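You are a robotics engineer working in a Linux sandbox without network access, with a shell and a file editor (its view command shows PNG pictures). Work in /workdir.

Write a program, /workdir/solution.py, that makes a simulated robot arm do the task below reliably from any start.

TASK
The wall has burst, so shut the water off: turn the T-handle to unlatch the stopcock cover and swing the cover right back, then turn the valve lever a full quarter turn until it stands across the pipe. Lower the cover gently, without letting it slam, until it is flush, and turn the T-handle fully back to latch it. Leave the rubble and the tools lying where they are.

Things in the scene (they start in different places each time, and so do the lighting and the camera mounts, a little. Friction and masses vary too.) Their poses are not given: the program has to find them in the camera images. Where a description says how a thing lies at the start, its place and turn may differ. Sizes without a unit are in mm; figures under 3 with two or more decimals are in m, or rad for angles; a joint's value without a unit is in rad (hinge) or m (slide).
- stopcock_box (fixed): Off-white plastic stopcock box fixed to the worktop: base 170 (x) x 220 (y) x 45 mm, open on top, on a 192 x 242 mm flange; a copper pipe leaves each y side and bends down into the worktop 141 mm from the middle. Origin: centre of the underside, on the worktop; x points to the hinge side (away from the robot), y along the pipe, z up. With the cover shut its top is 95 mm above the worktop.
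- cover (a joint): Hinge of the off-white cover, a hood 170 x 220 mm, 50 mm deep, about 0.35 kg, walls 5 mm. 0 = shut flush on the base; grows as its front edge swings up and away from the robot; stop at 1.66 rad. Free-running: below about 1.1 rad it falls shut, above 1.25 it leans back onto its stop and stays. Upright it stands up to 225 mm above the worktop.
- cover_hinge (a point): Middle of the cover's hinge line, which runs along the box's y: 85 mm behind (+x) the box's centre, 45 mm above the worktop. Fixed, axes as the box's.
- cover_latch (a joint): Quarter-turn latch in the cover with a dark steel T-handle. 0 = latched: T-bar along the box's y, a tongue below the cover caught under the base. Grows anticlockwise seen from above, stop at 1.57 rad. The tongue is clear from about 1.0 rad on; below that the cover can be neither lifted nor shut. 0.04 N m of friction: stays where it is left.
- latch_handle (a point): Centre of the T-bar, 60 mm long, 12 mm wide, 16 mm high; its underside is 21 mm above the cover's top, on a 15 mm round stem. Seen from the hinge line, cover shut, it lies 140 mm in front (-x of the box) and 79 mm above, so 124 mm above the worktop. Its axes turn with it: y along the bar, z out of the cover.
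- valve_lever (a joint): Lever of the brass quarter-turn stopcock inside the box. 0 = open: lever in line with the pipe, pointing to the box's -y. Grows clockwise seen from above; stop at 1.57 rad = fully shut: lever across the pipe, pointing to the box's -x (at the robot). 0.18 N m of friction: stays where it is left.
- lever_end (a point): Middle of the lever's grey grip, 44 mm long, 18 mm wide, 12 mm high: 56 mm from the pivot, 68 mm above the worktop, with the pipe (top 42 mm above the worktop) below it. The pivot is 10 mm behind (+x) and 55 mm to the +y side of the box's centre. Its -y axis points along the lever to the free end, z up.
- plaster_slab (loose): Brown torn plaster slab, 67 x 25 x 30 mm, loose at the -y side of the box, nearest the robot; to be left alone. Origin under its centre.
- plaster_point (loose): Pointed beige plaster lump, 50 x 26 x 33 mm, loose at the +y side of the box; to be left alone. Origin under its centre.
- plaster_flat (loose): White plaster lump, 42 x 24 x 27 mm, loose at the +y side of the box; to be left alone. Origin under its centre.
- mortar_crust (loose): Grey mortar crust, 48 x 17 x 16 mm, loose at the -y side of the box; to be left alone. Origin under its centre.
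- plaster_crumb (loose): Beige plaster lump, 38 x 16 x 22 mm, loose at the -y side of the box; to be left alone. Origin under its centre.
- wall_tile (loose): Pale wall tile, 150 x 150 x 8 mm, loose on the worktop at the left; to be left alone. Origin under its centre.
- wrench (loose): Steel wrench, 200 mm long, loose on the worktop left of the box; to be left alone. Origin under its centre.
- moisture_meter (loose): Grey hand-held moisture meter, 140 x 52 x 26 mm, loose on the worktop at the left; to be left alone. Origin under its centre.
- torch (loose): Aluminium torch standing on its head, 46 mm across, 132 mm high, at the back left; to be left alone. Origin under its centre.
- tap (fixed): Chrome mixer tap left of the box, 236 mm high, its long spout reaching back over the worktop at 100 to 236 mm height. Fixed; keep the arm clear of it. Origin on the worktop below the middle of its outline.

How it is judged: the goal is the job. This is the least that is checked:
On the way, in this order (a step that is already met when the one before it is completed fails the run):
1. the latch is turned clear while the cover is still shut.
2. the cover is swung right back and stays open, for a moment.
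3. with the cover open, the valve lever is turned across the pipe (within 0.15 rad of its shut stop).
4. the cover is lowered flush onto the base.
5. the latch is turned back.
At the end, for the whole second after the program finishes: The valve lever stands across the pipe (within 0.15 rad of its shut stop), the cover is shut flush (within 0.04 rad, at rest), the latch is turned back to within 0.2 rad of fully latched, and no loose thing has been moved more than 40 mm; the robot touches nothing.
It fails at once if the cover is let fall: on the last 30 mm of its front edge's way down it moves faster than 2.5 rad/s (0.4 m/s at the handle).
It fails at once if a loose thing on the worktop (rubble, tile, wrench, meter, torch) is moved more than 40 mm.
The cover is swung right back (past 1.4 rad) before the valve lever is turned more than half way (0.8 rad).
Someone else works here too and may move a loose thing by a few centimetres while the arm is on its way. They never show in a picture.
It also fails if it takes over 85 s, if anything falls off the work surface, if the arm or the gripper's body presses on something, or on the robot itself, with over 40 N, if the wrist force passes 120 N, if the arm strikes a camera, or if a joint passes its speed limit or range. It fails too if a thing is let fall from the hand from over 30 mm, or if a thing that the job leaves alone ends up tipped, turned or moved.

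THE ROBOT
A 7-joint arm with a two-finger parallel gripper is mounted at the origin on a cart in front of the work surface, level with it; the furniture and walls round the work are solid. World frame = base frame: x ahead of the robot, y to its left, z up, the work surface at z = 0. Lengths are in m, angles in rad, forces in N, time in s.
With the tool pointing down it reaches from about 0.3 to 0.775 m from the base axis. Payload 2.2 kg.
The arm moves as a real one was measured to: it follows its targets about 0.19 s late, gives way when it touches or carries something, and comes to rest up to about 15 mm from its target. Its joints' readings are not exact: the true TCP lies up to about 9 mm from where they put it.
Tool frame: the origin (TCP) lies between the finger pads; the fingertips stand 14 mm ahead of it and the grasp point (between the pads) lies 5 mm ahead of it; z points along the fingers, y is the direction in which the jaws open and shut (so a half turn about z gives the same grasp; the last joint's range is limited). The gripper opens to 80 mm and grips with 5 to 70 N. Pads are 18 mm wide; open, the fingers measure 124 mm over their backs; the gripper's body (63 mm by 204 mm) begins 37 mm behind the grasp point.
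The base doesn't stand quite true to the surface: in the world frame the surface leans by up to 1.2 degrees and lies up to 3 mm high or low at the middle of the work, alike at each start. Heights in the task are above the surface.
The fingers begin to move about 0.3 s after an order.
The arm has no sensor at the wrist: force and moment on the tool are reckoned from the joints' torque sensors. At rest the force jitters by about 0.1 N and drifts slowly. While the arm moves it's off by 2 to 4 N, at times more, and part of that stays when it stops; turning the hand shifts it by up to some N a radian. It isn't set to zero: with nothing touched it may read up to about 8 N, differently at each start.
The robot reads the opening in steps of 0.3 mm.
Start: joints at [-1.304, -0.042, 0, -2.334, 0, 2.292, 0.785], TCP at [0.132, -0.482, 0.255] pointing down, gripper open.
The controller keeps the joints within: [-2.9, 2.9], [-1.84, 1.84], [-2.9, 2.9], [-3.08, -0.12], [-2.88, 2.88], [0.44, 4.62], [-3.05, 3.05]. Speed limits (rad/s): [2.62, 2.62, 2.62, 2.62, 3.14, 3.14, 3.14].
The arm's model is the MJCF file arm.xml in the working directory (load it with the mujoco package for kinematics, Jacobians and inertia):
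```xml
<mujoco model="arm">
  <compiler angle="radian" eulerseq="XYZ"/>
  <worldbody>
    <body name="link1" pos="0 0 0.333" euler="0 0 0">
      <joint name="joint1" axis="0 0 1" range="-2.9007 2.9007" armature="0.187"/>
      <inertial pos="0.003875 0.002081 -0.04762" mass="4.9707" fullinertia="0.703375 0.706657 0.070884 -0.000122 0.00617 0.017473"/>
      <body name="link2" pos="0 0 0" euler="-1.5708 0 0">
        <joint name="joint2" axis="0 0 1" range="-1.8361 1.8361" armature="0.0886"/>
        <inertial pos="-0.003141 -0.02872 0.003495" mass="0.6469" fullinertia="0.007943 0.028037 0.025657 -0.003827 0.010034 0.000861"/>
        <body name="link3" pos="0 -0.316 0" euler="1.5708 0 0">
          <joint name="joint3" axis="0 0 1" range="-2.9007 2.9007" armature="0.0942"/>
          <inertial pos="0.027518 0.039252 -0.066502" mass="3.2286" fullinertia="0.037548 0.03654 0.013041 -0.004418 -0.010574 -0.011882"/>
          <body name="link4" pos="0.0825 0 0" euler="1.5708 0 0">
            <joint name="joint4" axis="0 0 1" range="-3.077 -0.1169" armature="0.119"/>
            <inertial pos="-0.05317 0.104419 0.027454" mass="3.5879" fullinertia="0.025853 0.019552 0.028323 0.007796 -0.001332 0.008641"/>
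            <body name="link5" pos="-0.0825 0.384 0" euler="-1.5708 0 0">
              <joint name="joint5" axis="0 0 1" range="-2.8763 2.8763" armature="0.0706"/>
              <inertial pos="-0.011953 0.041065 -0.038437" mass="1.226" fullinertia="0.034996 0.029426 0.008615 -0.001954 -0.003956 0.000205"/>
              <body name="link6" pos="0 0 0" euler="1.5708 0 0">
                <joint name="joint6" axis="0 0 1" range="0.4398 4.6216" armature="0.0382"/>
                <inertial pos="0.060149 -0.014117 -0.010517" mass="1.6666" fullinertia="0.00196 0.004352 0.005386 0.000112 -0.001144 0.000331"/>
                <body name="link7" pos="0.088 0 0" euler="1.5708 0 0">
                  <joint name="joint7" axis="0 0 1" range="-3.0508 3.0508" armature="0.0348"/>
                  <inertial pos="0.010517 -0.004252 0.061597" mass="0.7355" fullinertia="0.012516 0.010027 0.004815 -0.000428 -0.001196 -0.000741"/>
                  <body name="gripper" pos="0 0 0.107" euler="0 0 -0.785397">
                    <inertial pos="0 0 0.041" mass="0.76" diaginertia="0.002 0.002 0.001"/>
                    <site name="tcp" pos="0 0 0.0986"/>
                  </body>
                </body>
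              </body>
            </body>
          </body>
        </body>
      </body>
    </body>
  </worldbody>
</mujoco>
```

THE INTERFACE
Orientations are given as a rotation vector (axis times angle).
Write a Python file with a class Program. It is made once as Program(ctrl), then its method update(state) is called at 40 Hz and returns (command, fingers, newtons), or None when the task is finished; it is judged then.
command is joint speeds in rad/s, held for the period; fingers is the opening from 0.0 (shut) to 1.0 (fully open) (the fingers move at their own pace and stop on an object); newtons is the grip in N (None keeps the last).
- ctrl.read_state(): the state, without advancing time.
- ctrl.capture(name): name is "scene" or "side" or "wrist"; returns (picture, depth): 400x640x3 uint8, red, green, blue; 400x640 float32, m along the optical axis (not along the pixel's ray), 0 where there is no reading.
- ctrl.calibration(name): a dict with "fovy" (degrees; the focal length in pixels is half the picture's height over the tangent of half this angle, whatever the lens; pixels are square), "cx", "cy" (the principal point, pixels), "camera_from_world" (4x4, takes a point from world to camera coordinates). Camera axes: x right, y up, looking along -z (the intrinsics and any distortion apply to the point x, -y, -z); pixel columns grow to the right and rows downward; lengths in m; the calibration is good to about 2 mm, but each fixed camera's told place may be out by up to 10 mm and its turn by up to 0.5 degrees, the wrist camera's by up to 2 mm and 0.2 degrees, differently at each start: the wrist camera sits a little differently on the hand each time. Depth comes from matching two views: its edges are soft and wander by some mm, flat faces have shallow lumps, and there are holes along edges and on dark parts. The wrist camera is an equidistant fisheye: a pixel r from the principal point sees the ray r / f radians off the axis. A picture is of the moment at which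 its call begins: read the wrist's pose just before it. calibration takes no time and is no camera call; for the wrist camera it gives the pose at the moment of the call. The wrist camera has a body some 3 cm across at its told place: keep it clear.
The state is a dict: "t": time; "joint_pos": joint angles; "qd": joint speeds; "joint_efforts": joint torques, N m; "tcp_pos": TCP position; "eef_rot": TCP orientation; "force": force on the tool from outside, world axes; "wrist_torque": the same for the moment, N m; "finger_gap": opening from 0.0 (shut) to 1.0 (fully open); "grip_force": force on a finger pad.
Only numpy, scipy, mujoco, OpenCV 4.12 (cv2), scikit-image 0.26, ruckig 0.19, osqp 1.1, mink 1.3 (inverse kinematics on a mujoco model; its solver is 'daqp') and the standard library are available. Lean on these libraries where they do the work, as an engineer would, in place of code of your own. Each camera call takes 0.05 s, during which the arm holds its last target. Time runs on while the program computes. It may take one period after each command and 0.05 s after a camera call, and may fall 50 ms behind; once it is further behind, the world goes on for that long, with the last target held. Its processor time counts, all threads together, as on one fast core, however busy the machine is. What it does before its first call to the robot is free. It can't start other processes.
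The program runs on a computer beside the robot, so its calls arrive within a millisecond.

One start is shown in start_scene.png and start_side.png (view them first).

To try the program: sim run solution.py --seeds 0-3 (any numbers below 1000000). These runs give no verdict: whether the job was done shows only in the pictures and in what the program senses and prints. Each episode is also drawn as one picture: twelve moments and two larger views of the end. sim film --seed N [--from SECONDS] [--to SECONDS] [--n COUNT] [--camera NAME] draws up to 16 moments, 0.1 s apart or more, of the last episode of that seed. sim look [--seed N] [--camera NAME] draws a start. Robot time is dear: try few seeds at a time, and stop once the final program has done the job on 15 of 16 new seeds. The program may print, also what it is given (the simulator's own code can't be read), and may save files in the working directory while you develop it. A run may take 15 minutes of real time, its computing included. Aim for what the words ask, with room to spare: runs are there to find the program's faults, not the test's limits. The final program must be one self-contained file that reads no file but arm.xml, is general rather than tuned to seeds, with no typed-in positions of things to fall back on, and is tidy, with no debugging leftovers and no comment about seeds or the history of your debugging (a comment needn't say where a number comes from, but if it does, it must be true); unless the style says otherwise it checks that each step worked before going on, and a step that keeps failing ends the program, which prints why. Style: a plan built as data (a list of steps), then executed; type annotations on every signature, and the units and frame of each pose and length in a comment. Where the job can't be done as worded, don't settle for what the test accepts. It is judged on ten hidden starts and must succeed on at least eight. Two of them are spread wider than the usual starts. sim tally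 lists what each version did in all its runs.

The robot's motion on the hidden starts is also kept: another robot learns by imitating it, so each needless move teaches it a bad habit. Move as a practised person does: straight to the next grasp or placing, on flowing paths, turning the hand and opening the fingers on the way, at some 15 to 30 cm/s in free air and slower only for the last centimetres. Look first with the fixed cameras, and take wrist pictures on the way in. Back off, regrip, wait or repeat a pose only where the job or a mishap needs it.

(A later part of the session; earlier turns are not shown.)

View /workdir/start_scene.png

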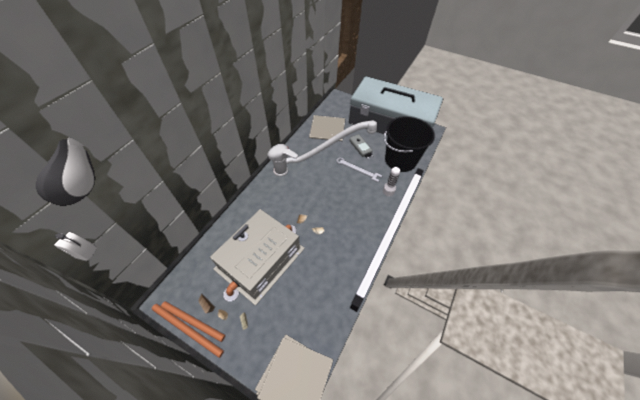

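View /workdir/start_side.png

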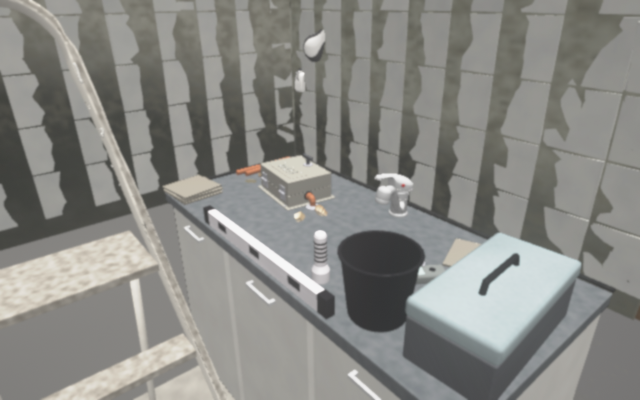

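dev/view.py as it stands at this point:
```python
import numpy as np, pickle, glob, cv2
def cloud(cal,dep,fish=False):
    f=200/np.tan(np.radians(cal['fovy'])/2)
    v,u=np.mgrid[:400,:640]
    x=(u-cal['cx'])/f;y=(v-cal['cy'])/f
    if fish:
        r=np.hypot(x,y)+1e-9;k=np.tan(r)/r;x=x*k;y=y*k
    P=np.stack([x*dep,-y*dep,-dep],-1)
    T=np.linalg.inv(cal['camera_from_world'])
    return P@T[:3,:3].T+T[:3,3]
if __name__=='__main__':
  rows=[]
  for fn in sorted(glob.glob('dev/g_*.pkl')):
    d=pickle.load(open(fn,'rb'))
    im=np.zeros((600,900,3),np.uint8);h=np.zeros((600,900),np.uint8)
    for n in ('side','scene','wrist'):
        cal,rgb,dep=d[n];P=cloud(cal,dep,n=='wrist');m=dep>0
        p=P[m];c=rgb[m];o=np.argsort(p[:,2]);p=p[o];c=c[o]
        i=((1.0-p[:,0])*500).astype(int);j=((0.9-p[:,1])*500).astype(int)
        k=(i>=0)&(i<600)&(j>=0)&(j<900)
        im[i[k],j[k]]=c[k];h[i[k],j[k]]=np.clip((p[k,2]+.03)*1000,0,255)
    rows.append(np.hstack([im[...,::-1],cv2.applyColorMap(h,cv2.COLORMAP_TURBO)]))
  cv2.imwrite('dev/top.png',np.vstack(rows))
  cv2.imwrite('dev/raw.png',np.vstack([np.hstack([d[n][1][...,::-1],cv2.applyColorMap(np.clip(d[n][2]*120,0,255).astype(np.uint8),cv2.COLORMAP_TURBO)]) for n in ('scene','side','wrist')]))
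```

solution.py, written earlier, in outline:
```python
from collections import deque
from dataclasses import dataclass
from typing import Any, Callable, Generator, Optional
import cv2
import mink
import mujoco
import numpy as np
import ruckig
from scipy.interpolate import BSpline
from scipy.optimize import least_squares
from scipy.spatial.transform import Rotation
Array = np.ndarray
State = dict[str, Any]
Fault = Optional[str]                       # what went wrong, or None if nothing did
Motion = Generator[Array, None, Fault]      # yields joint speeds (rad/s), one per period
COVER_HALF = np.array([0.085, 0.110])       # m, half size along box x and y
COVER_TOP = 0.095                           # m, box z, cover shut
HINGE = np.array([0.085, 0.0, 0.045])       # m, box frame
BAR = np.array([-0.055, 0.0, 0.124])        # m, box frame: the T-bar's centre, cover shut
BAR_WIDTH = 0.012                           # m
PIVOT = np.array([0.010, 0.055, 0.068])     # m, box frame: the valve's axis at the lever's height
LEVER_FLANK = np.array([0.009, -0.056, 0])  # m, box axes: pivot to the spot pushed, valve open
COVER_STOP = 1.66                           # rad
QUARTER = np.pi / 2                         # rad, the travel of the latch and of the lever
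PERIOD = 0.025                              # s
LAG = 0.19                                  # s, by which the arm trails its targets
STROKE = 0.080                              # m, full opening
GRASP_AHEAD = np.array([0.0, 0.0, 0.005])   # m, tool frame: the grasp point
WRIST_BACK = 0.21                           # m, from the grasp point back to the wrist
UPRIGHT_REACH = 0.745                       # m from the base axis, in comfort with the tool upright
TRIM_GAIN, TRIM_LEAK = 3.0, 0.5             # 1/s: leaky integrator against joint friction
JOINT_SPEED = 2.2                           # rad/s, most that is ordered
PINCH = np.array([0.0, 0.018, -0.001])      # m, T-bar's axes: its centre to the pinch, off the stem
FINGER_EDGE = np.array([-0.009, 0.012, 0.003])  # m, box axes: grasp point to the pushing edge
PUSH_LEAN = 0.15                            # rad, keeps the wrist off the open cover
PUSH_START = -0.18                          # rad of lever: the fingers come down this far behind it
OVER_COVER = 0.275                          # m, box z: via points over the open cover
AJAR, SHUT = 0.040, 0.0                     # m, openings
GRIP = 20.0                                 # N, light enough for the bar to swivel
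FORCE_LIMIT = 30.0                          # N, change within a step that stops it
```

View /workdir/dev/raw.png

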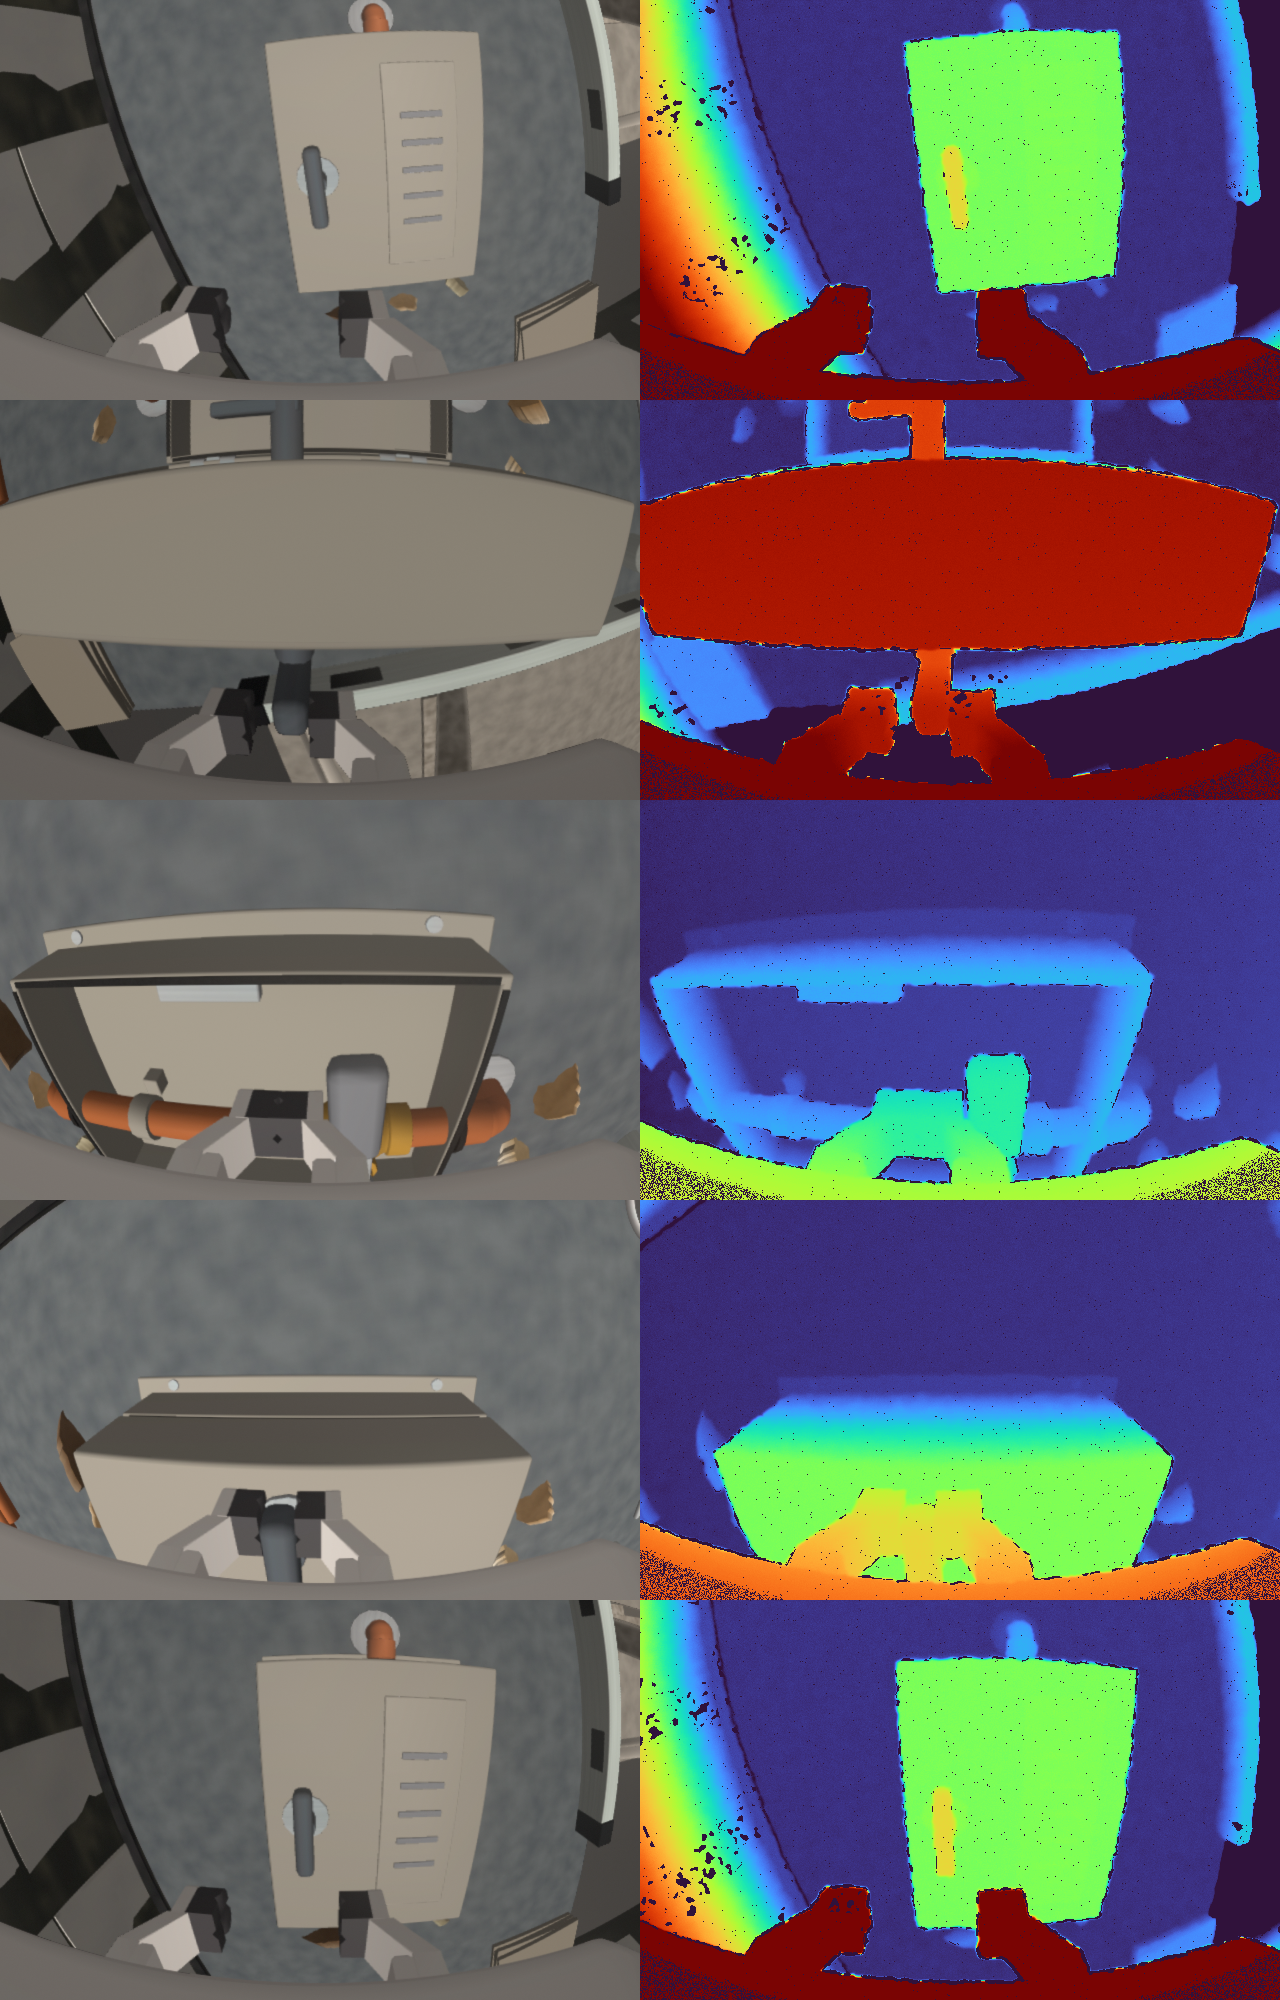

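```bash
cd /workdir; cat > dev/ident.py <<'E'
import sys; sys.path.insert(0,'dev');sys.path.insert(0,'.')
from view import *
import mujoco
from scipy.signal import savgol_filter as sg
from scipy.interpolate import CubicSpline
np.set_printoptions(precision=4,suppress=True,linewidth=200)
m=mujoco.MjModel.from_xml_path('arm.xml');d=mujoco.MjData(m)
def dyn(q,v,a):
    d.qpos[:]=q;d.qvel[:]=0;d.qacc[:]=0;mujoco.mj_inverse(m,d);g=d.qfrc_inverse.copy()
    d.qvel[:]=v;d.qacc[:]=a;mujoco.mj_inverse(m,d);return d.qfrc_inverse-g,g
runs=[]
for fn in glob.glob('dev/p_*.pkl')+glob.glob('dev/r_*.pkl'):
    log,_=pickle.load(open(fn,'rb'));log=log[:-1]
    t=np.array([l['t'] for l in log]);q=np.array([l['joint_pos'] for l in log])
    c=np.array([l['qref'] for l in log]) if 'qref' in log[0] else q[0]+np.cumsum([l['cmd'] for l in log],0)*.025
    free=np.array([l.get('name','reach')[:5] in('reach','withd') for l in log])
    tc=np.c_[t+1e-6,t+.025].ravel();cc=np.stack([np.vstack([q[:1],c[:-1]]),c],1).reshape(-1,7)
    T=np.arange(0,t[-1],.025);Q=CubicSpline(t,q)(T);V=sg(Q,7,3,1,.025,axis=0);A=sg(Q,7,3,2,.025,axis=0)
    D=np.array([dyn(*x) for x in zip(Q,V,A)])
    runs.append((T,Q,V,D[:,0],D[:,1],tc,cc,np.interp(T,t,free)>.99))
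for j in range(7):
  res=[]
  for dl in np.arange(-.015,.1,.005):
    X=[];Y=[]
    for T,Q,V,tau,g,tc,cc,fr in runs:
        k=fr&(abs(V[:,j])>.02);s=np.sign(V[:,j])
        X.append(np.c_[tau[:,j],V[:,j],s,np.ones(len(T))][k]);Y.append((np.interp(T-dl,tc,cc[:,j])-Q[:,j])[k])
    X=np.vstack(X);Y=np.concatenate(Y);w=np.linalg.lstsq(X,Y,rcond=None)[0];res.append((np.std(X@w-Y),dl,w))
  for r in (min(res,key=lambda r:r[0]),res[7]): print(j+1,len(Y),'rms %.4f delay %.3f'%r[:2],r[2],'K %.1f'%(1/r[2][0]))
import solution as S
class C:
    def calibration(s,n): return s.p[2]
    def read_state(s): return s.p[1]
    def capture(s,n): return s.p[3:]
for fn in glob.glob('dev/p_*.pkl')+glob.glob('dev/r_*.pkl'):
    print(fn)
    for p in pickle.load(open(fn,'rb'))[1]:
        c=C();c.p=p;v=S.Camera(c,p[0]).look();b=S.find_box(v);w=S.find_worktop(v)
        print(p[0],p[1]['tcp_pos'],w and (w.axes.as_rotvec(),round(p[1]['tcp_pos'][2]-w.to_local(p[1]['tcp_pos'])[2],4)),b and (b.to_world(S.BAR),b.axes.as_euler('zyx')[0].round(4)))
E
python dev/ident.py
```

```text
1 514 rms 0.0032 delay 0.060 [0.0048 0.1262 0.0032 0.0004] K 208.8
1 514 rms 0.0038 delay 0.020 [0.0085 0.1658 0.0027 0.0009] K 118.2
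2 757 rms 0.0090 delay 0.095 [ 0.0073  0.1442  0.0114 -0.0105] K 136.8
2 757 rms 0.0144 delay 0.020 [ 0.0156  0.1989  0.0145 -0.0104] K 64.1
3 51 rms 0.0047 delay 0.095 [ 0.0034  0.03    0.0104 -0.0066] K 292.5
3 51 rms 0.0056 delay 0.020 [ 0.0052  0.0545  0.0096 -0.0054] K 191.3
4 681 rms 0.0153 delay 0.095 [ 0.0049  0.1529  0.0082 -0.0026] K 205.1
4 681 rms 0.0265 delay 0.020 [ 0.0116  0.2136  0.0105 -0.0018] K 86.4
5 153 rms 0.0026 delay 0.095 [ 0.0052  0.0933  0.021  -0.0008] K 191.1
5 153 rms 0.0053 delay 0.020 [ 0.0763  0.1531  0.0231 -0.0007] K 13.1
6 464 rms 0.0078 delay 0.095 [-0.0554  0.0898  0.0247 -0.0046] K -18.1
6 464 rms 0.0145 delay 0.020 [-0.1425  0.1533  0.0266 -0.005 ] K -7.0
7 691 rms 0.0060 delay 0.095 [-0.042   0.0997  0.0199  0.0007] K -23.8
7 691 rms 0.0072 delay 0.020 [0.201  0.1731 0.0203 0.0006] K 5.0
dev/p_8500.pkl
scene [ 0.1317 -0.4819  0.2533] (array([0.0006, 0.0037, 0.    ]), np.float64(0.0146)) (array([ 0.5324, -0.0521,  0.1371]), np.float64(-0.0358))
wrist [ 0.3805 -0.185   0.2616] (array([-0.0269, -0.0065,  0.    ]), np.float64(0.0064)) None
wrist [ 0.4558 -0.0941  0.2672] (array([-0.0266, -0.0104,  0.    ]), np.float64(0.0061)) (array([ 0.5362, -0.0549,  0.1298]), np.float64(-0.0591))
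wrist [ 0.5262 -0.0187  0.2671] (array([-0.0267, -0.014 ,  0.    ]), np.float64(0.006)) (array([ 0.5375, -0.0532,  0.1309]), np.float64(-0.0581))
wrist [ 0.5272 -0.0186  0.2087] (array([-0.0257, -0.0142,  0.    ]), np.float64(0.0055)) (array([ 0.5371, -0.0519,  0.1304]), np.float64(-0.0526))
wrist [ 0.5272 -0.0186  0.1799] (array([-0.0246, -0.0142,  0.    ]), np.float64(0.0054)) (array([ 0.5371, -0.0509,  0.1302]), np.float64(-0.0512))
wrist [ 0.53   -0.0188  0.2324] (array([-0.0289, -0.0186,  0.    ]), np.float64(0.0058)) (array([ 0.5349, -0.0526,  0.1306]), np.float64(-0.0563))
scene [ 0.53   -0.0188  0.2324] (array([0.0009, 0.0043, 0.    ]), np.float64(0.0134)) (array([ 0.5311, -0.0522,  0.1372]), np.float64(-0.029))
side [ 0.53   -0.0188  0.2324] (array([-0.002,  0.008,  0.   ]), np.float64(-0.0072)) (array([ 0.5442, -0.0332,  0.1173]), np.float64(-0.0172))
dev/p_6866.pkl
scene [ 0.1317 -0.4819  0.2533] (array([-0.0011, -0.0017,  0.    ]), np.float64(-0.0025)) (array([ 0.4568, -0.0408,  0.1209]), np.float64(-0.1939))
wrist [ 0.3403 -0.1868  0.2596] (array([-0.0287, -0.0062,  0.    ]), np.float64(0.0046)) None
wrist [ 0.3942 -0.0909  0.2668] (array([-0.0273, -0.0114,  0.    ]), np.float64(0.004)) (array([ 0.4489, -0.0418,  0.1276]), np.float64(-0.2015))
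wrist [ 0.4508 -0.0146  0.2671] (array([-0.0258, -0.0154,  0.    ]), np.float64(0.0036)) (array([ 0.45  , -0.0408,  0.1286]), np.float64(-0.2056))
wrist [ 0.452  -0.0146  0.209 ] (array([-0.0242, -0.0154,  0.    ]), np.float64(0.0035)) (array([ 0.4494, -0.0389,  0.1284]), np.float64(-0.1999))
wrist [ 0.4521 -0.0145  0.1801] (array([-0.0226, -0.0157,  0.    ]), np.float64(0.0034)) (array([ 0.4493, -0.0375,  0.1282]), np.float64(-0.2002))
wrist [ 0.4548 -0.0147  0.2325] (array([-0.0258, -0.0182,  0.    ]), np.float64(0.0036)) (array([ 0.4488, -0.0417,  0.1283]), np.float64(-0.2006))
scene [ 0.4548 -0.0147  0.2325] (array([-0.0011, -0.0015,  0.    ]), np.float64(-0.0025)) (array([ 0.4565, -0.0419,  0.1211]), np.float64(-0.1892))
side [ 0.4548 -0.0147  0.2325] (array([-0.0067,  0.0027,  0.    ]), np.float64(0.0015)) None
dev/r_1fa7.pkl
scene [ 0.1317 -0.4819  0.2533] (array([-0.0011, -0.0017,  0.    ]), np.float64(-0.0025)) (array([ 0.4568, -0.0408,  0.1209]), np.float64(-0.1939))
wrist [ 0.4435 -0.041   0.269 ] (array([-0.027 , -0.0138,  0.    ]), np.float64(0.0037)) (array([ 0.4496, -0.0416,  0.1281]), np.float64(-0.202))
wrist [ 0.6803 -0.0891  0.2138] (array([-0.0317, -0.0184,  0.    ]), np.float64(0.0065)) None
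wrist [ 0.4691 -0.011   0.0756] (array([-0.023 , -0.0382,  0.    ]), np.float64(0.0056)) None
wrist [ 0.4283 -0.0331  0.1295] (array([-0.0206, -0.0186,  0.    ]), np.float64(0.0033)) None
wrist [ 0.451  -0.0181  0.2373] (array([-0.0239, -0.0159,  0.    ]), np.float64(0.0036)) (array([ 0.4499, -0.0395,  0.1285]), np.float64(-0.2017))
```

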